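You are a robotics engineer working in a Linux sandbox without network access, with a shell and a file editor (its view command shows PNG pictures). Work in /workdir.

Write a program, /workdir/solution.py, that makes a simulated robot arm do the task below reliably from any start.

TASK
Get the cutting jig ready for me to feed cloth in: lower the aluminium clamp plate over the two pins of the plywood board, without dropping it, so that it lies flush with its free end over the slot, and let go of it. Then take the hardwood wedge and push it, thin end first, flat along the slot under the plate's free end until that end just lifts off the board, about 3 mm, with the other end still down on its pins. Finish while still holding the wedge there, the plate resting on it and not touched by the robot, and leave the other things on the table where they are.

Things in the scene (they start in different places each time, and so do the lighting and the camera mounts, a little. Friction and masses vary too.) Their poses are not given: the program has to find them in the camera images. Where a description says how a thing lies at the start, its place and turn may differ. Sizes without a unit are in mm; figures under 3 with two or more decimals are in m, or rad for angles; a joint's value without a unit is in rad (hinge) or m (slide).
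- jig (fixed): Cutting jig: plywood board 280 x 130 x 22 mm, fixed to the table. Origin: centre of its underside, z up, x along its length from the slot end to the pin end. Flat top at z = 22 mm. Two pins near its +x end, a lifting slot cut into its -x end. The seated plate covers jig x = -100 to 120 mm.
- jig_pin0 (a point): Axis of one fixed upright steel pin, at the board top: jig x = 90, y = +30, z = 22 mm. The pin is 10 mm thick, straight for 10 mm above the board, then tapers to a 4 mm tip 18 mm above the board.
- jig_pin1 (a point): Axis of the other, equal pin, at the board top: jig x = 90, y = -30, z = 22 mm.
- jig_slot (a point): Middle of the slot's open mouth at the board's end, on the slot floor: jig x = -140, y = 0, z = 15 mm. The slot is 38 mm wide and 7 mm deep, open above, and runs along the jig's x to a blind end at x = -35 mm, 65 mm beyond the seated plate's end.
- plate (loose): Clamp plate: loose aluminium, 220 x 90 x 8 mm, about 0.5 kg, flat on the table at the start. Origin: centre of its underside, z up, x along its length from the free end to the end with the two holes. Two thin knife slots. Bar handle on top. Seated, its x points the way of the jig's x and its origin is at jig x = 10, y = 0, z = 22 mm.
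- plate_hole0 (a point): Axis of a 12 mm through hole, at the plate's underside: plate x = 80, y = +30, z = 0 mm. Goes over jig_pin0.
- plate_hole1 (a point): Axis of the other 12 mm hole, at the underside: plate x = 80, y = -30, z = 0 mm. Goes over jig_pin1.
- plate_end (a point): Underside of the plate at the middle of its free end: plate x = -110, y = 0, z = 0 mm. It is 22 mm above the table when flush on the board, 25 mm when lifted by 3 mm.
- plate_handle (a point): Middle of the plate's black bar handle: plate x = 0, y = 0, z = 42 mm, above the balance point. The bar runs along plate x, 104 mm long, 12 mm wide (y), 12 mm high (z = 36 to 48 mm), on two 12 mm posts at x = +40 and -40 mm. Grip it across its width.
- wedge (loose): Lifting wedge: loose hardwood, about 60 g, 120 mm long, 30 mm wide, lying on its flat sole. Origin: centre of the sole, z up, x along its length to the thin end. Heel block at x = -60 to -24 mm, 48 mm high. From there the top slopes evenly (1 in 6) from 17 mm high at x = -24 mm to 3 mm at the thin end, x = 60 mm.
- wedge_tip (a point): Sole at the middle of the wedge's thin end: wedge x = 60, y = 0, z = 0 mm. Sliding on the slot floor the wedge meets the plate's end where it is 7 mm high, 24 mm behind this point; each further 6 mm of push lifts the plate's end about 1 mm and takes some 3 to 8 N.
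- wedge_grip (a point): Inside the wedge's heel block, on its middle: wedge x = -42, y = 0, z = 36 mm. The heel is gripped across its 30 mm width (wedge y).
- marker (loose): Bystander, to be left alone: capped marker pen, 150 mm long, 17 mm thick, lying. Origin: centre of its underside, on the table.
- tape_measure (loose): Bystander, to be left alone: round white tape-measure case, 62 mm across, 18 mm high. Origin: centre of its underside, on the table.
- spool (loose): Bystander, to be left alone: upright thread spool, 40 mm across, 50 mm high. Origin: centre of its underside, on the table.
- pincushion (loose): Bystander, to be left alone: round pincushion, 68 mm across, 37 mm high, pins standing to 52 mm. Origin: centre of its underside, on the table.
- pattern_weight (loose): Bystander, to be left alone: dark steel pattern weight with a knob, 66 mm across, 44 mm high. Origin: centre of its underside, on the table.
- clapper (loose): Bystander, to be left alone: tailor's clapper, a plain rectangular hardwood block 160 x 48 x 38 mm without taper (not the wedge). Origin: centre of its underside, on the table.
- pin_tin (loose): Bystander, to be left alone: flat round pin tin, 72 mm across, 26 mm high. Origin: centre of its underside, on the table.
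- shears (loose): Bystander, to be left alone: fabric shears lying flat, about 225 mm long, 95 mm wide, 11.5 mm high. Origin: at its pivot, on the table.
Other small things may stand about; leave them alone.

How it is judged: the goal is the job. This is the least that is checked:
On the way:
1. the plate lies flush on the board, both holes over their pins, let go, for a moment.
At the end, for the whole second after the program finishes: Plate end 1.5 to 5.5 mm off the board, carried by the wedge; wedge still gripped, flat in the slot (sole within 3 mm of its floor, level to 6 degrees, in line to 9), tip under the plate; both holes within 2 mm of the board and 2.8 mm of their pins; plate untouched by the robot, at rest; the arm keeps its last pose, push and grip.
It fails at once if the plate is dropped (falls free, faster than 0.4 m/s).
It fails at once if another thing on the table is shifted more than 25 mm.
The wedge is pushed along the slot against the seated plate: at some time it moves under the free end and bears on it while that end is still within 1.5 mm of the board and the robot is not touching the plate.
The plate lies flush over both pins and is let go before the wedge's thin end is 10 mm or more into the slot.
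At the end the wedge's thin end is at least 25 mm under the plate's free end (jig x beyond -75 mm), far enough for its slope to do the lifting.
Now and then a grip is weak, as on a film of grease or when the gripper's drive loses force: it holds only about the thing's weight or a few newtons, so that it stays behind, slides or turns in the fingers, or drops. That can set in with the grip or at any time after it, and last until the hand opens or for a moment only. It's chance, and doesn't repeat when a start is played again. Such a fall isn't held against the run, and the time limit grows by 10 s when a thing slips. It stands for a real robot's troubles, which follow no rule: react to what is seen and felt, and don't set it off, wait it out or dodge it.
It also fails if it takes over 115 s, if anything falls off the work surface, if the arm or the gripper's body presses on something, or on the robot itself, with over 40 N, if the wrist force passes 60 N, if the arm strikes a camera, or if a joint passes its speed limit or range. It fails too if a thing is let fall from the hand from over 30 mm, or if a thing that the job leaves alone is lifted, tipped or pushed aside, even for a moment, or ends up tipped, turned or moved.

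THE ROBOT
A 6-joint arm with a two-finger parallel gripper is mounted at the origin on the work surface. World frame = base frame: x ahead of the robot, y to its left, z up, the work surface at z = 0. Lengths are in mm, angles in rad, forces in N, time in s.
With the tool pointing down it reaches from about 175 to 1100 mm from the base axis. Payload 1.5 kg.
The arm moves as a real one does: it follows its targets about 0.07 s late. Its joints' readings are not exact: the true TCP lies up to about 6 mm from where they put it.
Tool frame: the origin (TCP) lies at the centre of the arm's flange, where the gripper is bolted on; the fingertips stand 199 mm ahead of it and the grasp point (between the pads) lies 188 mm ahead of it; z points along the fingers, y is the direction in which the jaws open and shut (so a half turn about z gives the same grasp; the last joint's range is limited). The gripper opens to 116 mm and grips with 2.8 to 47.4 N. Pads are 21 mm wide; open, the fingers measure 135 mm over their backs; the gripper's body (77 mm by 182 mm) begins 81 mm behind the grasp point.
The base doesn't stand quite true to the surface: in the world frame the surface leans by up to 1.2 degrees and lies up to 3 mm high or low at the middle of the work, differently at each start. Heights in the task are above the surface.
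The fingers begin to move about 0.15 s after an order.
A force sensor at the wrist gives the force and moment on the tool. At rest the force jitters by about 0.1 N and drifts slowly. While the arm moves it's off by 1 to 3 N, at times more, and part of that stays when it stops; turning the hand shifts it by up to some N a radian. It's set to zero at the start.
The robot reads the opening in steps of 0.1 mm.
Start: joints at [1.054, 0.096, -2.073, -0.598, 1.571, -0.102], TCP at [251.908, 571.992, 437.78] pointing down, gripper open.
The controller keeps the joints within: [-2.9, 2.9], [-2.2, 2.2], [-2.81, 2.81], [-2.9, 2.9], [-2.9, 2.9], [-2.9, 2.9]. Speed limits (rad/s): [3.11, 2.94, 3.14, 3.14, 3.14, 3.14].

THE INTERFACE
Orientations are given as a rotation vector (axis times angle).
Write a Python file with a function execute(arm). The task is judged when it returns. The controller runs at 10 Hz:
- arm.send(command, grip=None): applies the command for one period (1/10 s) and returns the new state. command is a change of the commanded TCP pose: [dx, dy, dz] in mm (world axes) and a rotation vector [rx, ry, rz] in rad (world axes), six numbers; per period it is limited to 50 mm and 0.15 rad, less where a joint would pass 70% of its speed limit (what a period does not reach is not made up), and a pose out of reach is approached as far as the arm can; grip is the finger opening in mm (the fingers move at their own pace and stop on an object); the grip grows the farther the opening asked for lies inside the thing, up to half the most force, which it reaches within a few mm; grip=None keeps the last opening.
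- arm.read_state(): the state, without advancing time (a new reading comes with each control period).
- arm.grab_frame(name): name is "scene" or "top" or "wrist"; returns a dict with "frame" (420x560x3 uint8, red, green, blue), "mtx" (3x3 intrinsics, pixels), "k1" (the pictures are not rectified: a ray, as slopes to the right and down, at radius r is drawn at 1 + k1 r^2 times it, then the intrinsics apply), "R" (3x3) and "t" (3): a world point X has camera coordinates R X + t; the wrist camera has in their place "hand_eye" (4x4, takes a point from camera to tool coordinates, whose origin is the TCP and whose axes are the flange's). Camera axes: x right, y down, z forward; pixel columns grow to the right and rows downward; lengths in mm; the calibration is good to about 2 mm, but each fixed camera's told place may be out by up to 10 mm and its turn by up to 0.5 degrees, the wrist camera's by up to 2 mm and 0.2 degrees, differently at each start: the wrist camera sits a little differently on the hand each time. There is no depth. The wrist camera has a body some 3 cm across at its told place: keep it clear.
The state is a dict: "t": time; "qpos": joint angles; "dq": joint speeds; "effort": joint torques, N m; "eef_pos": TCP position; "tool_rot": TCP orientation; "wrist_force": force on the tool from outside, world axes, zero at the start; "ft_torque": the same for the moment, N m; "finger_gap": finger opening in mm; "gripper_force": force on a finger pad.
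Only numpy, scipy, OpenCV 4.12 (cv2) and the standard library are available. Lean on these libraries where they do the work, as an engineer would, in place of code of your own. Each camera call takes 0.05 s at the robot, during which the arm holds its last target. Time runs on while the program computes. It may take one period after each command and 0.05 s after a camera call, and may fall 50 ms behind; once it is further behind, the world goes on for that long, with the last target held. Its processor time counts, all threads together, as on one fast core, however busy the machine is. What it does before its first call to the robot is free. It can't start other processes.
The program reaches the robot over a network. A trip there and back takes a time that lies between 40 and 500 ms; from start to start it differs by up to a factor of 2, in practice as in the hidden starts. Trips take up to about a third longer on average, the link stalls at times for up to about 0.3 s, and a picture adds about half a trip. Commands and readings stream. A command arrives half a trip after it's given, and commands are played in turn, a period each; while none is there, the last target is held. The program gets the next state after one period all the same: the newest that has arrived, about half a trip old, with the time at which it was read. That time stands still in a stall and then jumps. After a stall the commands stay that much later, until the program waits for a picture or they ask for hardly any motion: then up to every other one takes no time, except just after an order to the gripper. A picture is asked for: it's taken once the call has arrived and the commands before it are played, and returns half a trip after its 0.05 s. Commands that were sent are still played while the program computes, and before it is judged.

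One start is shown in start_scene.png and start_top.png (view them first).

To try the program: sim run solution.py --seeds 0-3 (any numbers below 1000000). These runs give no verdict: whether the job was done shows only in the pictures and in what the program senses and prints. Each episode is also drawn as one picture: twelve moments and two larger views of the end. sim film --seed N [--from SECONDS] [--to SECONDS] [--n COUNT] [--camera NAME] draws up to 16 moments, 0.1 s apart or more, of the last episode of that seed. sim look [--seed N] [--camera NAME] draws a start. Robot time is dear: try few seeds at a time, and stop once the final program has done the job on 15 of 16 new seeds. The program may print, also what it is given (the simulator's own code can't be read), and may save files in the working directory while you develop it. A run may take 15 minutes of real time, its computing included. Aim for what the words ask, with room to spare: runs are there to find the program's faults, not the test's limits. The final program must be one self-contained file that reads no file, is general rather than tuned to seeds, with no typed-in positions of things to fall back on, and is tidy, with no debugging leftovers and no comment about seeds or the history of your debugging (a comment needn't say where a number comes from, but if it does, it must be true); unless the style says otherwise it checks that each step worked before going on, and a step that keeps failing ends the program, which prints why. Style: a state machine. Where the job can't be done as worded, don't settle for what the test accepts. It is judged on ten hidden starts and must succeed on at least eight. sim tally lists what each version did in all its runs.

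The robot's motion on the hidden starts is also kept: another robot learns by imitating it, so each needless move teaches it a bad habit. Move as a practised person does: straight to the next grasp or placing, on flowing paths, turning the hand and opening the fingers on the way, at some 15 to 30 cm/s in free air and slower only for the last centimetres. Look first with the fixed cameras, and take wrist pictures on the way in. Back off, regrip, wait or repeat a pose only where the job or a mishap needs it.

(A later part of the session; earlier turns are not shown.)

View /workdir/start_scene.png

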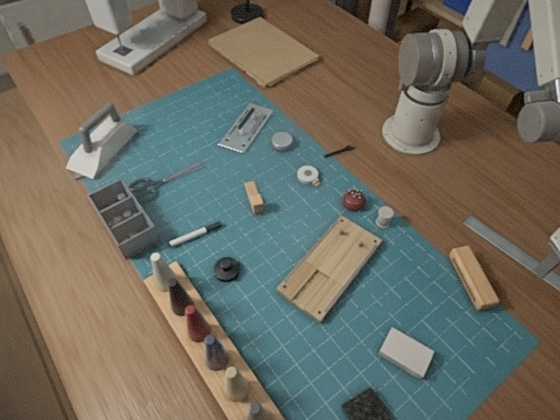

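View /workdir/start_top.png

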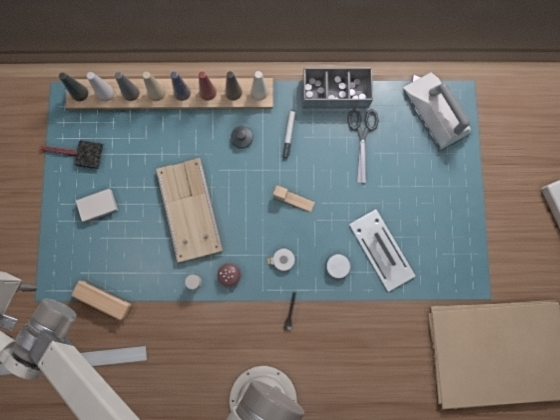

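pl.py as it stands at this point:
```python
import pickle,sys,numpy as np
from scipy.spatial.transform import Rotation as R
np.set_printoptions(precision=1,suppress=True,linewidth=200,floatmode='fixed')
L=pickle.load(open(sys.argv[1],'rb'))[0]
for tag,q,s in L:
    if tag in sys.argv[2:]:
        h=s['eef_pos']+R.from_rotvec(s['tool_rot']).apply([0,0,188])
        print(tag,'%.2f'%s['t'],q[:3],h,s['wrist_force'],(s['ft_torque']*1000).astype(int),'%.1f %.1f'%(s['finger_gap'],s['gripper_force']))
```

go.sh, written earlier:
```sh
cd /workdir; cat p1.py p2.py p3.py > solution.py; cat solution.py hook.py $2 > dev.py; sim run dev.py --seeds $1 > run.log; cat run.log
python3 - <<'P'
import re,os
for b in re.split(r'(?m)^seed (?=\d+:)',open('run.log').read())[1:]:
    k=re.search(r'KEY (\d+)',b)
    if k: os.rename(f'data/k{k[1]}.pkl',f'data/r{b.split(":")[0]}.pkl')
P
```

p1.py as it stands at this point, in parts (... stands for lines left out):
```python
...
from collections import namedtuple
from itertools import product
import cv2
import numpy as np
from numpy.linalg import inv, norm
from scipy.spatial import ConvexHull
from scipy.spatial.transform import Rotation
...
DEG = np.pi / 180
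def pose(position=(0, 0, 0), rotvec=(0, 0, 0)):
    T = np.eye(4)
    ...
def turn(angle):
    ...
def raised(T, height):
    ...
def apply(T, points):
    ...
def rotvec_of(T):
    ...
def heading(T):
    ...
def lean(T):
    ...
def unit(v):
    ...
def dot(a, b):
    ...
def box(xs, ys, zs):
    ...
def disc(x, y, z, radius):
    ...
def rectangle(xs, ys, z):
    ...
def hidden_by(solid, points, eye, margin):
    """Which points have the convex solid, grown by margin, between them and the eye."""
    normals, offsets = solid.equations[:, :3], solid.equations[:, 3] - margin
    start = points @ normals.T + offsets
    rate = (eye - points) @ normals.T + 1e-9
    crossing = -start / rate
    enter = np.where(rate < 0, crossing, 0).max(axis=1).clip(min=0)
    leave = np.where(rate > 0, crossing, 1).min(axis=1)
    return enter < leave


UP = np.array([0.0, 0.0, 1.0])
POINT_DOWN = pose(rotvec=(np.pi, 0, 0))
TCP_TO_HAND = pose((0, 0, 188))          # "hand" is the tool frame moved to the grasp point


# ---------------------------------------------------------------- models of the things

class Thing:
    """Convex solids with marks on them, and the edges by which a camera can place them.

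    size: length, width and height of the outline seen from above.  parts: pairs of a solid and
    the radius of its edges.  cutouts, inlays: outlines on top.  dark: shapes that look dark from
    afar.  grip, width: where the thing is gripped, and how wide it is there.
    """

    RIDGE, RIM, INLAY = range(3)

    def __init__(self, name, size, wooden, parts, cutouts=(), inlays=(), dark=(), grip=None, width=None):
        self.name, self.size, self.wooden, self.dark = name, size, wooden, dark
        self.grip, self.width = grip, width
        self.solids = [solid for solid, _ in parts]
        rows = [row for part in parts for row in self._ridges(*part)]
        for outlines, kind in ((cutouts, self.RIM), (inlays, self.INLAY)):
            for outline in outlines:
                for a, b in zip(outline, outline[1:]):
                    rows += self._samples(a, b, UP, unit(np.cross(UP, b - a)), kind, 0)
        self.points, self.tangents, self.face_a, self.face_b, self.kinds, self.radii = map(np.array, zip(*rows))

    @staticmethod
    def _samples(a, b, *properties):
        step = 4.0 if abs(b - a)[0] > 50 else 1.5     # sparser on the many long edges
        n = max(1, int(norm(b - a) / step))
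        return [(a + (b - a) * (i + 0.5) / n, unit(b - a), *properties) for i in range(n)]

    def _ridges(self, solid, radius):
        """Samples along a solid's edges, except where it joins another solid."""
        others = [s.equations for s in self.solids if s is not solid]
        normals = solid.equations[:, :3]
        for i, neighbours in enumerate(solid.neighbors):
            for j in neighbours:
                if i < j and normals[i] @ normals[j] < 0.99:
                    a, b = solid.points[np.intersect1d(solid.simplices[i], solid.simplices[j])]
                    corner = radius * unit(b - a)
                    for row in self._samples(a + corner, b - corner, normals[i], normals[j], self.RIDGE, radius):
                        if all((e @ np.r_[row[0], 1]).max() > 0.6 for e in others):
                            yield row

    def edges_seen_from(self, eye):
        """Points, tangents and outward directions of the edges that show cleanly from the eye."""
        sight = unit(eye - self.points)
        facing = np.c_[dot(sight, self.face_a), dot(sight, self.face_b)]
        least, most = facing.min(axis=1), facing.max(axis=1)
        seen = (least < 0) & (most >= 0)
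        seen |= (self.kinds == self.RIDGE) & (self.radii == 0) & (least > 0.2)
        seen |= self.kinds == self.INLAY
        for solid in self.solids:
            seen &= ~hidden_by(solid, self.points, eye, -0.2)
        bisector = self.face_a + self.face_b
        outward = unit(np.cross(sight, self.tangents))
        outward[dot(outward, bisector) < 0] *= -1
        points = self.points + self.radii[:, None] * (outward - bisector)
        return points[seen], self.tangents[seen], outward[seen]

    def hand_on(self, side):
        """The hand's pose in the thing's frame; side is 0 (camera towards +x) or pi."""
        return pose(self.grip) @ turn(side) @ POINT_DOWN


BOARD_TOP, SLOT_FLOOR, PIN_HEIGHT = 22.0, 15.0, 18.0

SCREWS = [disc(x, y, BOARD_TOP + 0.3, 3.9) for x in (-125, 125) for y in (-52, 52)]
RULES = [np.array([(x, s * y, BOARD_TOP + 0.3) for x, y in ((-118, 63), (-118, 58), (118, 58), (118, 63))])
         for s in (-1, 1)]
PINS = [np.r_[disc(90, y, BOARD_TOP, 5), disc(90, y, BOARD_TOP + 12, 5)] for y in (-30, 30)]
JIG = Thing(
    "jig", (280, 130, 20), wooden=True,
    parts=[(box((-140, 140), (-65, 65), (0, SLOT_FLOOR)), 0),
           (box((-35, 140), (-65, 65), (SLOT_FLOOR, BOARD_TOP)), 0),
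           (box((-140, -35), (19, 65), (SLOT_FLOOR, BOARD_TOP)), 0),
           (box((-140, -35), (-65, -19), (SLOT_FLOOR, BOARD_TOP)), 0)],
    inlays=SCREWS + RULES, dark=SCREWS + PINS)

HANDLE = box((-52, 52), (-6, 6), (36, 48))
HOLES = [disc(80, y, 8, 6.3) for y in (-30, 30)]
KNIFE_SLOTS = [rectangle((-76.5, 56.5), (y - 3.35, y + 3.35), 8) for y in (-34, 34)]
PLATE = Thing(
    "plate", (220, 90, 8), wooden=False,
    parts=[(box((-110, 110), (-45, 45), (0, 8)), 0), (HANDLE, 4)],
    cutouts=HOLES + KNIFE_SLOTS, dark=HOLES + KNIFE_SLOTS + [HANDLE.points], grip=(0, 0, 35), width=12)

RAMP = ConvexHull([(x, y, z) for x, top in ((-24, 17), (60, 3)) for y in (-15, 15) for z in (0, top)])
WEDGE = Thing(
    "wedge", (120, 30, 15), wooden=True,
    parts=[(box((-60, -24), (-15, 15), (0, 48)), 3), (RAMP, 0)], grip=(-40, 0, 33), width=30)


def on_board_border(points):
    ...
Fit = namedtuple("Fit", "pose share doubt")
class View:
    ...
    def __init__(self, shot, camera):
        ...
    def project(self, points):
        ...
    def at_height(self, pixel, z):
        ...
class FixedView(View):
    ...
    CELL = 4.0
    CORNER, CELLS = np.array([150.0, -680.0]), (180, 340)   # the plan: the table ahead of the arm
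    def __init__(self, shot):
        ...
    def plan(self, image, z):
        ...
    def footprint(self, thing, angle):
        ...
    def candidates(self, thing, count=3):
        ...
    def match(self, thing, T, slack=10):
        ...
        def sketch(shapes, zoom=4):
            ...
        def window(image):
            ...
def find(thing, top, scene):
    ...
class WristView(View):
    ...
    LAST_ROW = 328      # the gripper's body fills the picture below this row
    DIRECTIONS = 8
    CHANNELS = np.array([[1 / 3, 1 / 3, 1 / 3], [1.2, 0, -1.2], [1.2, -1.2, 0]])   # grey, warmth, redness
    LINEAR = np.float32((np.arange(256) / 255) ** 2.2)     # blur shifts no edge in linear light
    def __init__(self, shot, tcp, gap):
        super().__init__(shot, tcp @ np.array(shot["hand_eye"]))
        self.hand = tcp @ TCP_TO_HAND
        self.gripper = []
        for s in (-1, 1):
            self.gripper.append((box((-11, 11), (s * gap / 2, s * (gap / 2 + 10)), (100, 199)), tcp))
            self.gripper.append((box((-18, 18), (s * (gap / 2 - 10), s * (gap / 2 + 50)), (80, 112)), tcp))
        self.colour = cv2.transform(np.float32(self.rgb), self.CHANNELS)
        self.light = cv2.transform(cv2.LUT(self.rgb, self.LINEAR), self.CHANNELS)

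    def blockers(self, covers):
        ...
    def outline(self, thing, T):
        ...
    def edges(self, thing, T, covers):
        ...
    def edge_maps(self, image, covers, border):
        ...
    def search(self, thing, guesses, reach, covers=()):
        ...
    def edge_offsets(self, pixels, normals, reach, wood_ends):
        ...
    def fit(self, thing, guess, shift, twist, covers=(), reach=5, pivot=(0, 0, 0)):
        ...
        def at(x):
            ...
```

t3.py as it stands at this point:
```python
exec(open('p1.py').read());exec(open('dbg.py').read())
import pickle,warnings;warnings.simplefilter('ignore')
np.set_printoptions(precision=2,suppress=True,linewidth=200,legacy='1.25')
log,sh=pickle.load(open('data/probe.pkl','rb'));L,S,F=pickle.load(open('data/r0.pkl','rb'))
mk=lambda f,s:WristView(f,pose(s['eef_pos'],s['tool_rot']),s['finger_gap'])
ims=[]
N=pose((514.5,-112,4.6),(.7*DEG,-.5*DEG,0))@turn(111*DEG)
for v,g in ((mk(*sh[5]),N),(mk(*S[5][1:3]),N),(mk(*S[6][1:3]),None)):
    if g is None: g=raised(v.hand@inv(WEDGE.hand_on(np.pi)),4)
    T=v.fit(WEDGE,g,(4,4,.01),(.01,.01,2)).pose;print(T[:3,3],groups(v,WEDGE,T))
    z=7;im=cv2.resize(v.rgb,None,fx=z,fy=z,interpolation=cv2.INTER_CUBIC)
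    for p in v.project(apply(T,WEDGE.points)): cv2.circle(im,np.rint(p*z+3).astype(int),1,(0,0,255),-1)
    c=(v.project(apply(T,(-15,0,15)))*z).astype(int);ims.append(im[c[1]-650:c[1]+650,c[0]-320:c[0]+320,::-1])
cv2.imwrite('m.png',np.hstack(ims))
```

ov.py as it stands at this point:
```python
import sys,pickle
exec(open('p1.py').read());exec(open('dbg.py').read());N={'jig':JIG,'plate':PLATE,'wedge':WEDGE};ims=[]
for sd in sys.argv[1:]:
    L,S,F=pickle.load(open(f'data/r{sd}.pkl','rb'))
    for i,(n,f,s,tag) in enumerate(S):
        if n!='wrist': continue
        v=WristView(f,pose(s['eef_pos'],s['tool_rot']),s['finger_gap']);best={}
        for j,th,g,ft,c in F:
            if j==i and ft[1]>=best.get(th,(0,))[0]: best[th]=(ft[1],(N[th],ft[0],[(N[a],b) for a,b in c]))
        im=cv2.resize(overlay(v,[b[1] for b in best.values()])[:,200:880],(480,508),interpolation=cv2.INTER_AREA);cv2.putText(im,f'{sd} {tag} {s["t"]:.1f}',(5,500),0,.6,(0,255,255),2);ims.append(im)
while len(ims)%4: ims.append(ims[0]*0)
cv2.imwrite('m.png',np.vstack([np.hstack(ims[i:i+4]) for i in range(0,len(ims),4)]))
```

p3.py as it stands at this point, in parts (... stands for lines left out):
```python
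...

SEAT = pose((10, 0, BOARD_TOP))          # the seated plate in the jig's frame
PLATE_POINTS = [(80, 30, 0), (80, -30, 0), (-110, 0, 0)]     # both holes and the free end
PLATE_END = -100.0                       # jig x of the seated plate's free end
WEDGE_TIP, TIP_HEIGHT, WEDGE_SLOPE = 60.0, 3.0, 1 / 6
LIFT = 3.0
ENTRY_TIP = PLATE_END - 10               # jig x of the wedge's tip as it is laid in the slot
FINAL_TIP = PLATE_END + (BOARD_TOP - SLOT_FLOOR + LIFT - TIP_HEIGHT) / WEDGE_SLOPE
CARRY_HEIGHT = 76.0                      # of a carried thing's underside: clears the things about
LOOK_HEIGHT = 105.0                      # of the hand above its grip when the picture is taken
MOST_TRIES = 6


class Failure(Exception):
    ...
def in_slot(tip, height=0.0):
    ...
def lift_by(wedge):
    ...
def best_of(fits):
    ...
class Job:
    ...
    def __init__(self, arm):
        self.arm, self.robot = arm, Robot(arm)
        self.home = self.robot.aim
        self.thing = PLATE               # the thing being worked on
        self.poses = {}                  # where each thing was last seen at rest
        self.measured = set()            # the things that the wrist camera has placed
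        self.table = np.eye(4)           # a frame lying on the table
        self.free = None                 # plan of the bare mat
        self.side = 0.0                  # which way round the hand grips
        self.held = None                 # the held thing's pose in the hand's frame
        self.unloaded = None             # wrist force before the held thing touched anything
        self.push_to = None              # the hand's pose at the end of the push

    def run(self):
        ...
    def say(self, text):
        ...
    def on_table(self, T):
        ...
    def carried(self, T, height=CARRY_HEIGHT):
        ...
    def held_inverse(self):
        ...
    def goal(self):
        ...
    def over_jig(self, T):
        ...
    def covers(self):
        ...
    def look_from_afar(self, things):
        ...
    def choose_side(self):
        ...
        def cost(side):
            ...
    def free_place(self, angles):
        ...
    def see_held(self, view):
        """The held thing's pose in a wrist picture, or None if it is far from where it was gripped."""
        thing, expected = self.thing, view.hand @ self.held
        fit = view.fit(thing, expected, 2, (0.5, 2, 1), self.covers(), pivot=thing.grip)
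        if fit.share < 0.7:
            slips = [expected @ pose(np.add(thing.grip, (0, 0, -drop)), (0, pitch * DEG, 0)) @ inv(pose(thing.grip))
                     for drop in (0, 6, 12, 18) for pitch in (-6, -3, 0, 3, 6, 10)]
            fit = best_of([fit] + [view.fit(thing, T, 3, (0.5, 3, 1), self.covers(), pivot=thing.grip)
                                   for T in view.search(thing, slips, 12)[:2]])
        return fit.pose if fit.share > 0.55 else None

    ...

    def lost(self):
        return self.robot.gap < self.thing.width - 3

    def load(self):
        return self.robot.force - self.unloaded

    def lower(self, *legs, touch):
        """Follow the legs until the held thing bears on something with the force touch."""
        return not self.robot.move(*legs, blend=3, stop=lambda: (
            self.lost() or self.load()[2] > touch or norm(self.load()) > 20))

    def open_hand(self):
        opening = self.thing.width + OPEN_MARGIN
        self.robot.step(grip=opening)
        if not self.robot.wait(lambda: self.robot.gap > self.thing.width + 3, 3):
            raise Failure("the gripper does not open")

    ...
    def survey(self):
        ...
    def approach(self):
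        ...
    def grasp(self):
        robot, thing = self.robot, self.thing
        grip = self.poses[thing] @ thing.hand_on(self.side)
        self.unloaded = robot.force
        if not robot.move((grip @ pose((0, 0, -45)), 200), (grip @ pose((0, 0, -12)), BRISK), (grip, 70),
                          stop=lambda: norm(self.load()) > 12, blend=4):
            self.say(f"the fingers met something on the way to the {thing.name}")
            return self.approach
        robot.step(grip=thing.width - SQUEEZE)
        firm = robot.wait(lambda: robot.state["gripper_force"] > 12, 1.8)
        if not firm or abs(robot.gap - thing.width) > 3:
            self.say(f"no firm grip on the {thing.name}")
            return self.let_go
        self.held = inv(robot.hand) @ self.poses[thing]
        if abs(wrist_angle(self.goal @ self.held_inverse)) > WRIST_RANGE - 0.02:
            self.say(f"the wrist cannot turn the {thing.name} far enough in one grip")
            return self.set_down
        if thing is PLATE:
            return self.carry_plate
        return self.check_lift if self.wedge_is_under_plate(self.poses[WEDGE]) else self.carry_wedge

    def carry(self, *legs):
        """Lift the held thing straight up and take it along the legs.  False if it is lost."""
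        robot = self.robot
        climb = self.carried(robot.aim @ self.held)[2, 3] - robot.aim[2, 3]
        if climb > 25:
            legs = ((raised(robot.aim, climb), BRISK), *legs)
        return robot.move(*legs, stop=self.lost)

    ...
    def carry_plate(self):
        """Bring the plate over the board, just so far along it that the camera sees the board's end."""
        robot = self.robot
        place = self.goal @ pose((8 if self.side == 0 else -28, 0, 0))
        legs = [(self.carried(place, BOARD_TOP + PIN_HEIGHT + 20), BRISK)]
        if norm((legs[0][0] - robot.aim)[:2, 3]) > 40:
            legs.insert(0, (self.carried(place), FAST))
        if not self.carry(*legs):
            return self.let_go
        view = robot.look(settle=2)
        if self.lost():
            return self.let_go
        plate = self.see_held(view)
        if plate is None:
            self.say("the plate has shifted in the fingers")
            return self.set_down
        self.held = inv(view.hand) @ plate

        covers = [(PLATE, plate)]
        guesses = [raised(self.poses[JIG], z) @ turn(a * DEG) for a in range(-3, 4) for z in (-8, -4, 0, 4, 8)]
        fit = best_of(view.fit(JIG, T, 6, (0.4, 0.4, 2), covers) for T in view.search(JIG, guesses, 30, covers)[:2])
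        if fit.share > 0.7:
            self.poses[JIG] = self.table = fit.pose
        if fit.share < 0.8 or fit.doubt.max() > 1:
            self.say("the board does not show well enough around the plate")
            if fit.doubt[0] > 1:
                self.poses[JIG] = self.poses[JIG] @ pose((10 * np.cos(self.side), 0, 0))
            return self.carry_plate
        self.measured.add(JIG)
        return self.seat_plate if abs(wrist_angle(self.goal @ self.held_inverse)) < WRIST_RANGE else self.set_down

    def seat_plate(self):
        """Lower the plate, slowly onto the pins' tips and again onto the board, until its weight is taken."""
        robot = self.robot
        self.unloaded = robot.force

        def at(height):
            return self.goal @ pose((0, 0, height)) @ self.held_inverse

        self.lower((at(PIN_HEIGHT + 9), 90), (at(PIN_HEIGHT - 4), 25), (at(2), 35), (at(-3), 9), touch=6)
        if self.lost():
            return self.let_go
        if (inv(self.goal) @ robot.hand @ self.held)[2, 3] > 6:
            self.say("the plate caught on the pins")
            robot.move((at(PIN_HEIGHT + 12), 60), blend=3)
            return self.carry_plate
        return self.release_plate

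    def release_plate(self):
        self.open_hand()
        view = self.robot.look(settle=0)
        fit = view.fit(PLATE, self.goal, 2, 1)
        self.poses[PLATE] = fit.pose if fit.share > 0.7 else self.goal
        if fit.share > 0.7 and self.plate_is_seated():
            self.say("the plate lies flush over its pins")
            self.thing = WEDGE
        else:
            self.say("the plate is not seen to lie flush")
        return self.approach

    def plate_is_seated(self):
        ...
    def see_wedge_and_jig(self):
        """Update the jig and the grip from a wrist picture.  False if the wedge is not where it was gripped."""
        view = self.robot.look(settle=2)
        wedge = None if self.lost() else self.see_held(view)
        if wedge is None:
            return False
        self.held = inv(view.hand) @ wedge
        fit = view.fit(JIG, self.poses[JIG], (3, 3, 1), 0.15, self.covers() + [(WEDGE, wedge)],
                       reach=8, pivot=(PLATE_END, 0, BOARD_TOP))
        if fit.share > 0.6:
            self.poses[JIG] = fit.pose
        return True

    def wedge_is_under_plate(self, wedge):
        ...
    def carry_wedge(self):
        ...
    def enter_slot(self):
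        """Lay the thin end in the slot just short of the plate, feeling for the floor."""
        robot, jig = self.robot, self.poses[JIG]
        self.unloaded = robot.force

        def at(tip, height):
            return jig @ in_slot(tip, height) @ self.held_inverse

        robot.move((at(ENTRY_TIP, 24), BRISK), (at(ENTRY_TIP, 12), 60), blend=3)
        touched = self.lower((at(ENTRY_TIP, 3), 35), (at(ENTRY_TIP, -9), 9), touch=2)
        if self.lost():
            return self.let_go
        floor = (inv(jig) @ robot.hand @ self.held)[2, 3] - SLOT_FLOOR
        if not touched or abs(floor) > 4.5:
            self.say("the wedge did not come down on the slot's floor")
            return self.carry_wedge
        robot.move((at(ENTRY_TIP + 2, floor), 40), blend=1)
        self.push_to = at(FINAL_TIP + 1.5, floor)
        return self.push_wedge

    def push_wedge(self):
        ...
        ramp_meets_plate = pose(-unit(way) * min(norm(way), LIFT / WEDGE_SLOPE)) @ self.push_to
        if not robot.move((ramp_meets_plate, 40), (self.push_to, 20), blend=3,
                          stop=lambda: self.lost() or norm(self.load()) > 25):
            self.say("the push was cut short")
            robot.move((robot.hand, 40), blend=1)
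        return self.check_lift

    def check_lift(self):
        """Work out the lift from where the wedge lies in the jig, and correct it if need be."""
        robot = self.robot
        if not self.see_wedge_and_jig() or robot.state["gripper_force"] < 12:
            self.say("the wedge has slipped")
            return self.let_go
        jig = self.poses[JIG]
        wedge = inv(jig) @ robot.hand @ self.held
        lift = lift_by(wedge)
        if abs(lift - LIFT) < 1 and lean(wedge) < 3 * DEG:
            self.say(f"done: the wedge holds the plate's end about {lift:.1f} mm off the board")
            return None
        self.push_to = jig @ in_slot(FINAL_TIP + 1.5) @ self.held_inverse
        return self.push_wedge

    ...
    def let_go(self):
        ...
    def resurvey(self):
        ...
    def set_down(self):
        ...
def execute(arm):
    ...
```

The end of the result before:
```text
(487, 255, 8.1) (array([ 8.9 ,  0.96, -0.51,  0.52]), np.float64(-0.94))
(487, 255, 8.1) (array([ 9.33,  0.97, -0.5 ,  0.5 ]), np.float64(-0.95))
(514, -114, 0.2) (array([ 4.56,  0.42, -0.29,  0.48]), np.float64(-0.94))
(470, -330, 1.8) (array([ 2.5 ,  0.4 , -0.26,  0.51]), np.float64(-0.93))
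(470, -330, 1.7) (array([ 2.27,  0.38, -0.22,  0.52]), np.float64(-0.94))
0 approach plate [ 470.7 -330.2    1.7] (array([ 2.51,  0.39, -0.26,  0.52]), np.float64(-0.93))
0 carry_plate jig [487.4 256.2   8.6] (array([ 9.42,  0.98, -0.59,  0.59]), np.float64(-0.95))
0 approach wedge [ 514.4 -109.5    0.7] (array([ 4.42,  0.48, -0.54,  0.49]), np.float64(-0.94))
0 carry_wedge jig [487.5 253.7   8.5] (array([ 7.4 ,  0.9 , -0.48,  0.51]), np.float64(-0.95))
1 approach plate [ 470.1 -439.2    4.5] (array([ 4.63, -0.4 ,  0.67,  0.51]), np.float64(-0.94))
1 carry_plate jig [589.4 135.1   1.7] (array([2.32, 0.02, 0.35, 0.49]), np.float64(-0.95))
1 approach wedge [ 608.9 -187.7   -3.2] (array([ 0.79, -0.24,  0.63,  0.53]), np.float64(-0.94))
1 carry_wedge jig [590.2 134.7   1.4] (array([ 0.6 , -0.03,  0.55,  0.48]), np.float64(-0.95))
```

```bash
cd /workdir; python3 - <<'E'
s=open('p1.py').read()
s=s.replace("box((-18, 18), (s * (gap / 2 - 10), s * (gap / 2 + 50)), (80, 112))","box((-14, 14), (s * gap / 2, s * (gap / 2 + 40)), (80, 107))")
s=s.replace("RAMP = ConvexHull([(x, y, z) for x, top in ((-24, 17), (60, 3)) for y in (-15, 15) for z in (0, top)])","# The wedge's outline shows about half a millimetre inside its nominal size.\nRAMP = ConvexHull([(x, y, z) for x, top in ((-24.4, 17), (59.4, 3)) for y in (-14.65, 14.65) for z in (0, top)])")
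s=s.replace("box((-60, -24), (-15, 15), (0, 48))","box((-59.4, -24.4), (-14.6, 14.6), (0, 47.6))")
open('p1.py','w').write(s)
E
cat > t3.py <<'E'
exec(open('p1.py').read());exec(open('dbg.py').read())
import pickle,warnings;warnings.simplefilter('ignore')
np.set_printoptions(precision=2,suppress=True,linewidth=200,legacy='1.25')
def shw(T): return np.r_[T[:3,3],rotvec_of(T)/DEG]
log,sh=pickle.load(open('data/probe.pkl','rb'))
mk=lambda f,s:WristView(f,pose(s['eef_pos'],s['tool_rot']),s['finger_gap'])
N=pose((514.5,-114,4),(.5*DEG,-.4*DEG,0))@turn(111*DEG);v=mk(*sh[5]);T=v.fit(WEDGE,N,4,(.1,.1,2)).pose;print(T[:3,3],groups(v,WEDGE,T))
for sd,z in ((0,3.8),(1,.2)):
    L,S,F=pickle.load(open(f'data/r{sd}.pkl','rb'));g=[f[3][0] for f in F if f[0]==5][0]
    v=mk(*S[5][1:3]);T=v.fit(WEDGE,g,4,(.1,.1,2)).pose;print(z,T[:3,3],groups(v,WEDGE,T))
    s=[l[2] for l in L if l[0]=='grasp'][-1];held=inv(pose(s['eef_pos'],s['tool_rot'])@TCP_TO_HAND)@T
    v=mk(*S[6][1:3]);g=v.hand@held;f=v.fit(WEDGE,g,3,(.5,3,1),pivot=WEDGE.grip);print('  hand',shw(inv(pose(WEDGE.grip))@inv(g)@f.pose@pose(WEDGE.grip)),f.share,f.doubt,groups(v,WEDGE,f.pose))
E
python3 t3.py
```

```text
[ 514.9  -113.63    3.53] x-59.4/48:-0.22(0.3,15) x59.4/0:+0.13(0.1,19) y-14.6/0:+0.28(0.3,39) y14.6/-1:+0.08(0.1,21) y14.6/48:-0.31(0.2,19)
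3.8 [ 514.66 -110.74    4.6 ] x-59.4/0:-0.10(0.1,15) x-24.4/48:+0.37(0.1,15) x59.4/3:-0.15(0.2,19) y-14.6/-1:+0.07(0.1,19) y-14.6/48:-0.23(0.2,19) y14.6/-1:+0.04(0.2,20) y14.6/48:-0.21(0.2,19)
  hand [ 0.34  0.64  0.34  0.24  0.72 -0.17] 0.9848484848484849 [0.49 0.28 1.02] x-59.4/0:-0.12(0.1,15) x-24.4/48:+0.12(0.1,15) y-14.6/-1:-0.51(0.0,2) y-14.6/48:-0.34(0.0,2) y14.6/0:-0.22(0.1,5)
0.2 [ 608.87 -186.64   -0.35] x-59.4/0:-0.09(0.1,15) x-24.4/48:-0.72(0.1,15) x59.4/3:+0.21(0.1,19) y-14.6/-1:+0.24(0.1,19) y-14.6/48:-0.03(0.1,19) y14.6/0:-0.49(0.8,39)
  hand [-0.2  -2.65  1.59  0.7   1.02  0.19] 0.94 [0.24 0.11 0.55] x-59.4/0:-0.01(0.1,15) x-24.4/48:-0.01(0.3,15) y-14.6/-1:+0.18(0.2,3) y-14.6/48:-0.15(0.1,3) y14.6/0:+0.16(0.6,19)
```

```bash
cd /workdir; python3 - <<'E'
s=open('p3.py').read()
a=s.index("    def lower(");b=s.index("    def open_hand")
s=s[:a]+'''    def height_over(self, place):
        return (inv(place) @ self.robot.hand @ self.held)[2, 3]

    def lower(self, place, stages, touch):
        """Lower the held thing onto a place through (height, speed) stages until it bears with the
        force touch.  Returns the height at which it met something, or None if it did not."""
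        def met():
            near = self.height_over(place) < 3
            return self.lost() or near and self.load()[2] > touch or norm(self.load()) > 3.5 * touch

        self.unloaded = self.robot.force
        legs = [(place @ pose((0, 0, height)) @ self.held_inverse, speed) for height, speed in stages]
        if self.robot.move(*legs, blend=3, stop=met) and not self.robot.wait(met, 0.4):
            return None
        return self.height_over(place)

'''+s[b:]
s=s.replace('''        opening = self.thing.width + OPEN_MARGIN
        self.robot.step(grip=opening)
''','''        """Stop pressing and open the fingers."""
        self.robot.step(coordinates(self.robot.hand) if ease else None, grip=self.thing.width + OPEN_MARGIN)
''').replace("def open_hand(self)","def open_hand(self, ease=False)").replace("Stop pressing and open the fingers.","Open the fingers; with ease, the arm stops pressing as they do.")
a=s.index('''        robot = self.robot
        self.unloaded = robot.force

        def at(height)''');b=s.index("        view = self.robot.look(settle=0)")
s=s[:a]+'''        height = self.lower(self.goal, [(PIN_HEIGHT + 9, 90), (PIN_HEIGHT - 4, 28), (3, 32), (0.5, 12), (-3, 2.5)],
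                            touch=4)
        if self.lost():
            return self.let_go
        if height is None or height > 4:
            self.say("the plate did not come down on the board")
            self.robot.move((raised(self.goal, PIN_HEIGHT + 12) @ self.held_inverse, 60), blend=3)
            return self.carry_plate
        return self.release_plate

    def release_plate(self):
        self.open_hand(ease=True)
'''+s[b:]
a=s.index("        robot, jig = self.robot, self.poses[JIG]\n        self.unloaded");b=s.index("    def check_lift")
s=s[:a]+'''        floor = self.lower(self.goal, [(24, BRISK), (10, 70), (2.5, 35), (-5, 5)], touch=1.4)
        if self.lost():
            return self.let_go
        if floor is None or floor > 4:
            self.say("the wedge did not come down on the slot's floor")
            return self.carry_wedge
        self.poses[JIG] = raised(self.poses[JIG], floor)
        self.robot.step(coordinates(self.goal @ self.held_inverse))
        return self.push_wedge

    def push_wedge(self):
        """Slide the wedge along the floor, more slowly once its slope bears on the plate."""
        robot, jig = self.robot, self.poses[JIG]
        tip = apply(inv(jig) @ robot.aim @ self.held, (WEDGE_TIP, 0, 0))[0]
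        stages = [(BEARING_TIP, 40)] * (tip < BEARING_TIP) + [(FINAL_TIP + ARM_GIVE, 22)]
        if not robot.move(*[(jig @ in_slot(x) @ self.held_inverse, speed) for x, speed in stages], blend=3,
                          stop=lambda: self.lost() or norm(self.load()) > 22):
            self.say("the push was cut short")
            robot.move((robot.hand, 60), blend=1)
        return self.check_lift

'''.replace("* (tip < BEARING_TIP)","* int(tip < BEARING_TIP)")+s[b:]
s=s.replace("        self.push_to = jig @ in_slot(FINAL_TIP + 1.5) @ self.held_inverse\n","")
s=s.replace("        self.push_to = None              # the hand's pose at the end of the push\n","")
s=s.replace("FINAL_TIP = PLATE_END + (BOARD_TOP - SLOT_FLOOR + LIFT - TIP_HEIGHT) / WEDGE_SLOPE","BEARING_TIP = PLATE_END + (BOARD_TOP - SLOT_FLOOR - TIP_HEIGHT) / WEDGE_SLOPE\nFINAL_TIP = BEARING_TIP + LIFT / WEDGE_SLOPE\nARM_GIVE = 0.7                           # how far the arm stays behind its target in the push")
s=s.replace('''        self.unloaded = robot.force
        self.lower((self.carried(place, 4), 40), (self.carried(place, -4), 10), touch=7)
        self.open_hand()
''','''        self.lower(place, [(4, 40), (-5, 5)], touch=4)
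        self.open_hand(ease=True)
''')
s=s.replace("view.fit(thing, expected, 2, (0.5, 2, 1)","view.fit(thing, expected, (1.5, 3, 1), (0.5, 1.2, 1)")
s=s.replace("view.fit(JIG, self.poses[JIG], (3, 3, 1)","view.fit(JIG, self.poses[JIG], (3, 3, 0.3)")
open('p3.py','w').write(s)
E
bash go.sh 0-3;  python3 pl.py data/r2.pkl enter_slot push_wedge check_lift | tail -n +8
```

```text
seed 0: ran (27.75 s, 0.62 s of it while the program computed)
  peaks (forces smoothed over 0.04 s; joint_speed as a share of its limit): {'wrist_N': 9.52, 'joint_speed': 0.27}
  printed:
    0.0 survey
    0.0 approach
          fit plate [ 4.   -0.33  1.75 -0.22  0.75  1.86] 0.99 [0.09 0.09 0.41]
          fit plate [ 3.98 -0.35  1.64 -0.23  0.8   1.86] 0.99 [0.09 0.09 0.4 ]
    5.3 grasp
    7.2 carry_plate
          fit plate [ 0.21 -0.13  0.19  0.36 -0.42  0.13] 0.94 [0.16 0.09 0.28]
          fit jig [ 3.07 -2.59 -0.17 -0.02  0.11  0.99] 0.98 [0.19 0.1  0.35]
          fit jig [ 3.07 -2.59 -0.19 -0.02  0.11  0.99] 0.98 [0.19 0.1  0.35]
    10.9 seat_plate
    13.0 release_plate side 3 [ 0.05 -0.01  0.64  0.05  0.02  0.03] [-7.   -4.42  4.44]
          fit plate [ 0.47  0.19  0.31 -0.06 -0.23  0.2 ] 0.98 [0.08 0.08 0.36]
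     13.9 s: the plate lies flush over its pins
    13.9 approach
          fit wedge [ 0.65 -0.07  0.16  0.02  0.1  -0.84] 0.97 [0.22 0.11 0.62]
          fit wedge [ 0.62 -0.06  0.27  0.02  0.1  -0.84] 0.97 [0.22 0.11 0.62]
    16.6 grasp
    18.3 carry_wedge
          fit wedge [-0.09  0.33 -0.2   0.22  0.34 -0.39] 0.91 [0.34 0.22 0.72]
          fit jig [-0.11  2.26  0.04  0.   -0.03 -0.01] 0.71 [0.24 0.19 0.3 ]
    21.4 enter_slot
    23.7 push_wedge side 3 [-1.42 -0.35 -0.18 -0.01  0.2   0.01] [-1.18 -0.97  5.27]
    25.7 check_lift side 3 [39.78  4.41 -0.38 -0.06  0.42 -0.36] [5.35 0.11 8.49]
          fit wedge [ 0.77 -0.23  0.27  0.15 -0.87 -0.37] 0.96 [0.35 0.22 0.72]
          fit jig [ 1.06  0.5   0.07  0.01 -0.07  0.02] 0.92 [0.12 0.1  0.23]
     26.3 s: done: the wedge holds the plate's end about 2.4 mm off the board
    END [-5.54  3.58  0.16  0.07 -0.35 -0.73] [ 5.97 -0.14  8.05]
    KEY 92908748
seed 1: ran (33.86 s, 0.59 s of it while the program computed)
  peaks (forces smoothed over 0.04 s; joint_speed as a share of its limit): {'wrist_N': 11.89, 'joint_speed': 0.5}
  printed:
    0.0 survey
    0.0 approach
          fit plate [ 5.36 20.26  4.6  -0.29 -0.69  0.31] 0.97 [0.1  0.07 0.42]
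          fit plate [ 5.39 20.26  4.6  -0.28 -0.7   0.31] 0.97 [0.1  0.07 0.45]
    5.8 grasp
    7.7 carry_plate
          fit plate [ 0.33 -1.51 -0.32  0.17 -0.49 -0.08] 0.90 [0.16 0.1  0.28]
          fit jig [-2.17 -7.08  0.68  0.02  0.22 -0.15] 0.95 [0.09 0.09 0.35]
          fit jig [-2.17 -7.08  0.7   0.03  0.21 -0.15] 0.95 [0.09 0.09 0.35]
    11.5 seat_plate
    13.7 release_plate side 3 [-0.16 -0.02  0.35  0.01  0.04 -0.01] [-7.59 -2.28  4.77]
          fit plate [ 0.32 -0.16 -0.63  0.08 -0.01  0.  ] 0.97 [0.08 0.08 0.37]
     14.7 s: the plate lies flush over its pins
    14.7 approach
          fit wedge [-3.91 -0.85 -2.72 -0.02 -0.07  6.23] 0.89 [0.23 0.12 0.67]
          fit wedge [-3.95 -0.83 -2.56 -0.02 -0.06  6.22] 0.89 [0.23 0.12 0.66]
    17.0 grasp
    18.8 carry_wedge
          fit wedge [-0.32 -1.93  0.4   0.51  1.24  0.31] 0.86 [0.23 0.11 0.51]
          fit jig [-0.67  0.46  0.04 -0.01 -0.04  0.01] 0.94 [0.22 0.18 0.3 ]
    21.7 enter_slot
     24.6 s: the wedge did not come down on the slot's floor
    24.6 carry_wedge
          fit wedge [-0.12  0.3   0.23  0.29  0.02  0.16] 0.93 [0.24 0.11 0.49]
          fit jig [ 0.72  0.39  0.04 -0.01 -0.04  0.  ] 0.97 [0.23 0.18 0.3 ]
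    26.2 enter_slot
    28.9 push_wedge side 3 [-0.61 -0.1  -0.18  0.02  0.13  0.  ] [ 0.16 -0.13  2.99]
    30.8 check_lift side 3 [43.06 -3.98  0.58  0.11  0.43  0.25] [ 6.62 -2.31  8.53]
          fit wedge [ 0.81 -0.14  0.92  0.15 -1.36 -0.42] 0.92 [0.25 0.12 0.52]
          fit jig [ 2.38  0.4   0.17 -0.02  0.01  0.01] 0.79 [0.17 0.16 0.3 ]
    31.4 push_wedge side 3 [47.3  -4.54  1.57  0.28 -0.9  -0.17] [ 6.99 -1.86  8.32]
    31.9 check_lift side 3 [47.26 -4.49  1.47  0.31 -0.63 -0.09] [ 5.31 -1.04  9.55]
          fit wedge [ 0.04 -0.32  0.37 -0.13 -0.24 -0.43] 0.87 [0.24 0.12 0.53]
          fit jig [-0.1   0.15  0.13 -0.03  0.    0.05] 0.69 [0.15 0.15 0.29]
     32.4 s: done: the wedge holds the plate's end about 3.8 mm off the board
    END [-3.29 -4.83  1.43  0.    0.27 -0.25] [ 5.46  0.13 10.49]
    KEY 93619725
seed 2: ran (31.17 s, 0.62 s of it while the program computed)
  peaks (forces smoothed over 0.04 s; joint_speed as a share of its limit): {'wrist_N': 15.74, 'joint_speed': 0.31}
  printed:
    0.0 survey
    0.0 approach
          fit plate [ 9.48  1.   -3.03 -0.17  1.4   0.  ] 0.98 [0.09 0.08 0.4 ]
          fit plate [ 9.48  1.01 -2.97 -0.16  1.37  0.01] 0.98 [0.09 0.08 0.4 ]
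    5.4 grasp
    7.3 carry_plate
          fit plate [ 1.22 -0.21  0.08  0.08 -0.73  0.06] 0.88 [0.19 0.1  0.29]
          fit jig [-1.39 -5.34 -0.88  0.06 -0.07 -0.75] 1.00 [0.11 0.09 0.33]
          fit jig [-1.39 -5.34 -0.88  0.06 -0.07 -0.75] 1.00 [0.11 0.09 0.33]
    11.2 seat_plate
    13.1 release_plate side 3 [ 0.56 -0.01  1.06  0.06 -0.07  0.03] [-9.07 -5.21  4.87]
          fit plate [ 1.81  0.12  0.34 -0.22 -0.52  0.09] 0.90 [0.08 0.08 0.38]
     14.3 s: the plate lies flush over its pins
    14.3 approach
          fit wedge [ 3.48  5.21 -3.9   0.02  0.15 -2.11] 0.98 [0.23 0.11 0.64]
          fit wedge [ 3.48  5.21 -3.9   0.02  0.15 -2.11] 0.97 [0.23 0.11 0.64]
    17.7 grasp
    19.7 carry_wedge
          fit wedge [ 0.58 -0.47  0.6   0.26  0.73 -0.03] 0.95 [0.35 0.22 0.74]
          fit jig [-0.44  0.46  0.06 -0.02 -0.05  0.01] 0.94 [0.23 0.18 0.3 ]
    23.4 enter_slot
    26.0 push_wedge side 3 [-1.2  -0.22 -0.23 -0.    0.16  0.01] [-0.59 -0.69  3.44]
    27.9 check_lift side 3 [44.81 -0.09  0.68  0.01  0.08 -0.  ] [ 1.26  0.15 -3.  ]
          fit wedge [ 0.7   0.    0.8   0.15 -1.05 -0.  ] 0.88 [0.39 0.24 0.79]
          fit jig [ 2.64  0.27  0.29  0.03 -0.02 -0.14] 0.71 [0.12 0.11 0.23]
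    28.6 push_wedge side 3 [50.5  -0.65  1.28  0.13 -0.95  0.14] [ 1.25  0.13 -3.16]
    29.1 check_lift side 3 [50.27 -0.71  1.38  0.12 -0.9   0.14] [ 0.16 -0.41 -3.  ]
          fit wedge [ 0.03 -0.07  0.37  0.07 -0.25 -0.15] 0.93 [0.37 0.24 0.79]
          fit jig [-0.39 -0.11  0.33 -0.02 -0.07 -0.04] 0.91 [0.11 0.1  0.23]
     29.7 s: done: the wedge holds the plate's end about 3.9 mm off the board
    END [ 1.17 -0.16  0.65  0.09 -0.14 -0.11] [ 0.08  0.22 -2.79]
    KEY 82120909
seed 3: ran (42.66 s, 0.73 s of it while the program computed)
  peaks (forces smoothed over 0.04 s; joint_speed as a share of its limit): {'wrist_N': 17.23, 'joint_speed': 0.45}
  printed:
    0.0 survey
    0.0 approach
          fit plate [ 4.69 -2.13 -2.42 -1.49  0.11  0.71] 1.00 [0.09 0.08 0.3 ]
          fit plate [ 4.69 -2.13 -2.42 -1.49  0.12  0.71] 1.00 [0.09 0.08 0.3 ]
    5.5 grasp
    7.3 carry_plate
          fit plate [ 1.04 -1.05  0.31 -0.17 -0.32  0.04] 0.97 [0.18 0.09 0.28]
          fit jig [ 1.11 -4.68  5.36 -0.16  0.27  0.22] 0.99 [0.17 0.09 0.32]
          fit jig [ 1.11 -4.68  5.36 -0.16  0.27  0.22] 0.99 [0.17 0.09 0.32]
    10.7 seat_plate
    13.0 release_plate side 3 [ 0.53 -0.07  0.25  0.06  0.05  0.04] [-5.5  -2.78  6.15]
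          fit plate [ 0.5  -0.6   0.32 -0.75  0.22  0.12] 0.96 [0.08 0.08 0.38]
     14.1 s: the plate lies flush over its pins
    14.1 approach
          fit wedge [-5.5   4.81  2.96 -0.03  0.01  0.57] 0.96 [0.14 0.1  0.58]
          fit wedge [-5.5   4.82  2.73 -0.03  0.01  0.56] 0.96 [0.14 0.1  0.57]
    16.1 grasp
     17.9 s: the wrist cannot turn the wedge far enough in one grip
    17.9 set_down
    22.6 approach
          fit wedge [ 2.57  2.05  0.12  0.02 -0.04 -0.03] 0.88 [0.24 0.1  0.66]
          fit wedge [ 2.58  2.05  0.02 -0.01 -0.05 -0.08] 0.88 [0.24 0.11 0.65]
          fit wedge [ 2.56  2.04  0.13  0.02 -0.04 -0.04] 0.88 [0.24 0.1  0.66]
          fit wedge [ 2.49  2.06  0.34  0.02 -0.03 -0.04] 0.88 [0.24 0.1  0.66]
    26.5 grasp
    28.4 carry_wedge
          fit wedge [-1.41 -0.68 -0.2   0.05 -0.22 -0.41] 0.99 [0.3  0.19 0.69]
          fit jig [-0.8   0.88  0.01 -0.01 -0.01 -0.  ] 0.67 [0.26 0.18 0.3 ]
    32.0 enter_slot
    33.8 push_wedge side 3 [-0.78 -0.11 -0.46  0.    0.17 -0.01] [0.91 0.26 4.  ]
    35.6 check_lift side 3 [46.32 -0.16  0.73 -0.    0.08 -0.  ] [ 1.48 -0.21 -2.95]
          fit wedge [ 0.47 -0.05  0.24 -0.   -0.58  0.08] 1.00 [0.3  0.19 0.69]
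          fit jig [ 1.35  0.16 -0.14  0.04 -0.07 -0.07] 0.61 [0.12 0.13 0.26]
    36.3 push_wedge side 3 [51.67 -0.53  1.25 -0.05 -0.43  0.15] [ 1.32  0.01 -3.12]
    36.6 check_lift side 3 [51.67 -0.53  1.25 -0.05 -0.43  0.15] [ 1.34 -0.16 -3.12]
          fit wedge [ 0.06 -0.04 -0.07 -0.06 -0.04  0.04] 1.00 [0.3  0.19 0.69]
          fit jig [ 0.11 -0.01 -0.17  0.03 -0.09 -0.01] 0.63 [0.12 0.13 0.26]
    37.3 push_wedge side 3 [52.04 -0.25  1.11 -0.08  0.18  0.07] [ 1.87 -0.42 -1.35]
    37.6 check_lift side 3 [52.06 -0.25  1.09 -0.08  0.18  0.05] [ 1.75 -0.64 -1.55]
          fit wedge [-0.04 -0.01  0.08  0.01  0.   -0.08] 1.00 [0.29 0.19 0.69]
          fit jig [ 0.22  0.27 -0.12 -0.   -0.08  0.06] 0.66 [0.11 0.13 0.26]
    38.3 push_wedge side 3 [51.79 -0.26  1.44 -0.02  0.27 -0.17] [ 1.01  0.45 -1.45]
    38.6 check_lift side 3 [51.98 -0.39  1.39  0.04  0.27 -0.13] [ 2.14 -0.31 -0.89]
          fit wedge [ 0.06 -0.02 -0.02 -0.01 -0.06  0.  ] 1.00 [0.29 0.19 0.69]
          fit jig [ 0.07 -0.16 -0.16  0.02 -0.09  0.  ] 0.75 [0.11 0.11 0.23]
    39.3 push_wedge side 3 [52.65 -0.12  1.4   0.02  0.15  0.03] [ 2.46 -0.5   0.52]
    39.6 check_lift side 3 [52.7  -0.19  1.38 -0.    0.14  0.04] [ 2.15 -0.91  0.42]
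          fit wedge [ 0.08  0.04  0.19  0.05 -0.17 -0.02] 1.00 [0.29 0.19 0.69]
          fit jig [-0.05  0.01 -0.13  0.02 -0.08 -0.01] 0.74 [0.11 0.11 0.23]
    40.2 push_wedge side 3 [52.98 -0.23  1.12  0.04 -0.05  0.03] [-0.26 -0.85  3.57]
    40.5 check_lift side 3 [52.91 -0.26  1.06  0.04 -0.08  0.03] [-0.26 -0.61  3.44]
          fit wedge [ 0.27  0.03  0.25  0.01 -0.37  0.09] 1.00 [0.29 0.19 0.69]
          fit jig [ 0.24  0.16 -0.06 -0.01 -0.05  0.04] 0.75 [0.11 0.1  0.23]
    Stopped push_wedge was tried 6 times for the wedge
    KEY 94132818
seed 0 drawn, picture: /workdir/pics/film_32_0.png
seed 1 drawn, picture: /workdir/pics/film_32_1.png
seed 2 drawn, picture: /workdir/pics/film_32_2.png
seed 3 drawn, picture: /workdir/pics/film_32_3.png
4 run
enter_slot 24.23 [700.9 339.1  63.5] [699.9 339.3  76.0] [ 0.1 -0.7 -0.4] [-13 -50  -9] 29.8 23.7
enter_slot 24.30 [700.9 339.2  60.7] [700.9 339.1  70.7] [-0.4 -0.6 -1.1] [-25 -32  -9] 29.8 23.7
enter_slot 24.42 [701.0 339.2  59.5] [701.6 339.4  66.5] [-0.6 -0.6 -0.6] [-21 -20  -3] 29.8 23.7
enter_slot 24.52 [701.0 339.2  59.0] [702.0 339.6  64.2] [-0.6 -0.7 -0.6] [-22  -8 -11] 29.8 23.7
enter_slot 24.61 [701.0 339.2  58.5] [702.1 339.7  62.7] [-0.4 -0.4 -0.8] [-23 -22  -2] 29.8 23.7
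enter_slot 24.73 [701.0 339.2  58.0] [702.1 339.7  61.3] [-0.5 -0.5 -0.8] [-21 -16 -12] 29.8 23.7
enter_slot 24.82 [701.0 339.2  57.5] [702.1 339.7  60.6] [-0.5 -0.4 -0.6] [-26  -9 -12] 29.8 23.7
enter_slot 24.91 [701.0 339.2  57.0] [702.1 339.7  60.2] [-0.5 -0.3 -0.5] [-27 -12  -8] 29.8 23.7
enter_slot 24.98 [701.0 339.2  56.5] [702.1 339.7  59.8] [-0.4 -0.5 -0.5] [-20 -16  -4] 29.8 23.7
enter_slot 25.06 [701.0 339.2  56.0] [702.0 339.7  59.3] [-0.5 -0.5 -0.7] [-21 -20  -2] 29.8 23.7
enter_slot 25.22 [701.0 339.3  55.5] [702.0 339.6  58.4] [-0.3 -0.3 -0.7] [-17 -23  -8] 29.8 23.7
enter_slot 25.32 [701.0 339.3  55.0] [702.0 339.6  57.8] [-0.5 -0.4 -0.9] [-24 -12   0] 29.8 23.7
enter_slot 25.36 [701.1 339.3  54.5] [702.0 339.6  57.6] [-0.7 -0.4 -0.8] [-22  -5   0] 29.8 23.7
enter_slot 25.49 [701.1 339.3  54.0] [702.0 339.6  56.9] [-0.7 -0.5 -0.5] [-21 -14  -9] 29.8 23.7
enter_slot 25.60 [701.1 339.3  53.5] [702.0 339.6  56.4] [-0.5 -0.6 -0.4] [-17 -16  -6] 29.8 23.7
enter_slot 25.69 [701.1 339.3  53.0] [702.0 339.6  55.9] [-0.5 -0.5 -0.4] [-23  -9  -2] 29.8 23.7
enter_slot 25.82 [701.1 339.3  52.6] [701.9 339.6  55.2] [-0.4 -0.4 -0.7] [-20 -23  -7] 29.8 23.7
enter_slot 25.93 [701.1 339.3  52.5] [702.0 339.6  54.7] [-0.4 -0.6  0.7] [-58 100   8] 29.8 23.7
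enter_slot 26.01 [701.1 339.3  52.5] [702.0 339.7  54.5] [-1.1 -1.0  2.8] [-170  407   38] 29.8 23.7
push_wedge 26.12 [701.0 339.2  54.6] [702.1 339.7  54.3] [-1.1 -1.2  4.1] [-210  487   28] 29.8 23.7
push_wedge 26.21 [700.0 339.0  54.6] [702.2 339.7  54.2] [-0.4 -1.2  4.3] [-214  369   34] 29.8 23.7
push_wedge 26.30 [697.1 338.4  54.5] [702.2 339.7  54.1] [-0.0 -1.0  4.3] [-190  253   35] 29.8 23.7
push_wedge 26.37 [693.2 337.7  54.4] [702.2 339.7  54.1] [-0.1 -1.1  4.0] [-203  261   31] 29.8 23.7
push_wedge 26.37 [689.2 336.9  54.3] [702.2 339.7  54.1] [-0.1 -1.1  4.0] [-203  261   31] 29.8 23.7
push_wedge 26.62 [685.3 336.1  54.3] [698.0 338.1  52.3] [ 1.7 -0.1  4.8] [ 17 -39 -12] 29.8 23.7
push_wedge 26.72 [681.4 335.3  54.2] [693.8 336.5  52.5] [ 0.5 -0.1  2.4] [  5 -34 -11] 29.8 23.7
push_wedge 26.81 [677.5 334.5  54.1] [690.1 335.1  52.7] [-0.5 -0.6  0.9] [ -9 -34 -14] 29.8 23.7
push_wedge 26.93 [673.5 333.8  54.0] [685.8 333.5  53.0] [-0.9 -0.4 -1.1] [-19 -14  -9] 29.8 23.7
push_wedge 27.02 [669.8 333.0  53.9] [682.8 332.4  53.5] [-0.4 -0.6 -1.2] [-45 -29  -3] 29.8 23.7
push_wedge 27.12 [666.8 332.4  53.9] [678.9 332.4  54.2] [-0.1 -0.1 -1.8] [   2 -146   -7] 29.8 23.7
push_wedge 27.18 [664.4 331.9  53.8] [676.5 332.5  54.3] [ 0.8 -0.1 -3.7] [  68 -508   -7] 29.8 23.7
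push_wedge 27.31 [662.3 331.5  53.8] [671.2 332.5  54.1] [ 0.5 -0.0 -3.7] [  65 -492   -5] 29.8 23.7
push_wedge 27.41 [660.1 331.1  53.7] [667.7 332.3  54.2] [ 0.3 -0.2 -3.6] [  66 -490  -10] 29.8 23.7
push_wedge 27.50 [658.0 330.7  53.7] [665.4 332.1  54.4] [ 0.8 -0.2 -3.9] [  62 -478   -2] 29.8 23.7
push_wedge 27.62 [655.8 330.2  53.7] [663.1 331.8  54.5] [ 0.6 -0.3 -3.9] [  64 -491  -16] 29.8 23.7
push_wedge 27.70 [653.6 329.8  53.6] [661.4 331.5  54.5] [ 0.8 -0.2 -3.7] [  68 -483   -9] 29.8 23.7
push_wedge 27.82 [651.5 329.4  53.6] [658.6 330.9  54.5] [ 0.5 -0.2 -3.9] [  74 -484  -14] 29.8 23.7
push_wedge 27.90 [649.9 329.1  53.5] [657.0 330.6  54.4] [ 0.8 -0.1 -3.7] [  75 -462  -10] 29.8 23.7
check_lift 28.00 [649.3 328.9  53.5] [654.8 330.1  54.4] [ 1.0  0.0 -4.0] [  63 -455   -7] 29.8 23.7
check_lift 28.12 [649.3 328.9  53.5] [652.3 329.6  54.4] [ 0.7 -0.2 -3.8] [  68 -456   -8] 29.8 23.7
push_wedge 28.76 [649.3 328.9  53.5] [649.5 329.1  54.3] [ 0.6 -0.0 -3.7] [  50 -422   -9] 29.8 23.7
push_wedge 28.82 [649.0 328.8  53.5] [649.5 329.1  54.3] [ 0.6 -0.2 -3.9] [  54 -420  -11] 29.8 23.7
push_wedge 28.96 [648.2 328.3  53.6] [649.5 329.1  54.3] [ 0.6 -0.3 -3.7] [  61 -426  -11] 29.8 23.7
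push_wedge 29.05 [647.3 327.9  53.6] [649.7 329.2  54.5] [-0.3 -0.7 -3.7] [   3 -161   -8] 29.8 23.7
check_lift 29.13 [647.0 327.7  53.7] [649.9 329.3  54.6] [ 0.3 -0.4 -3.5] [  18 -291   -4] 29.8 23.7
check_lift 29.25 [647.0 327.7  53.7] [648.6 328.7  54.5] [ 0.7 -0.3 -3.6] [  54 -416  -18] 29.8 23.7
```

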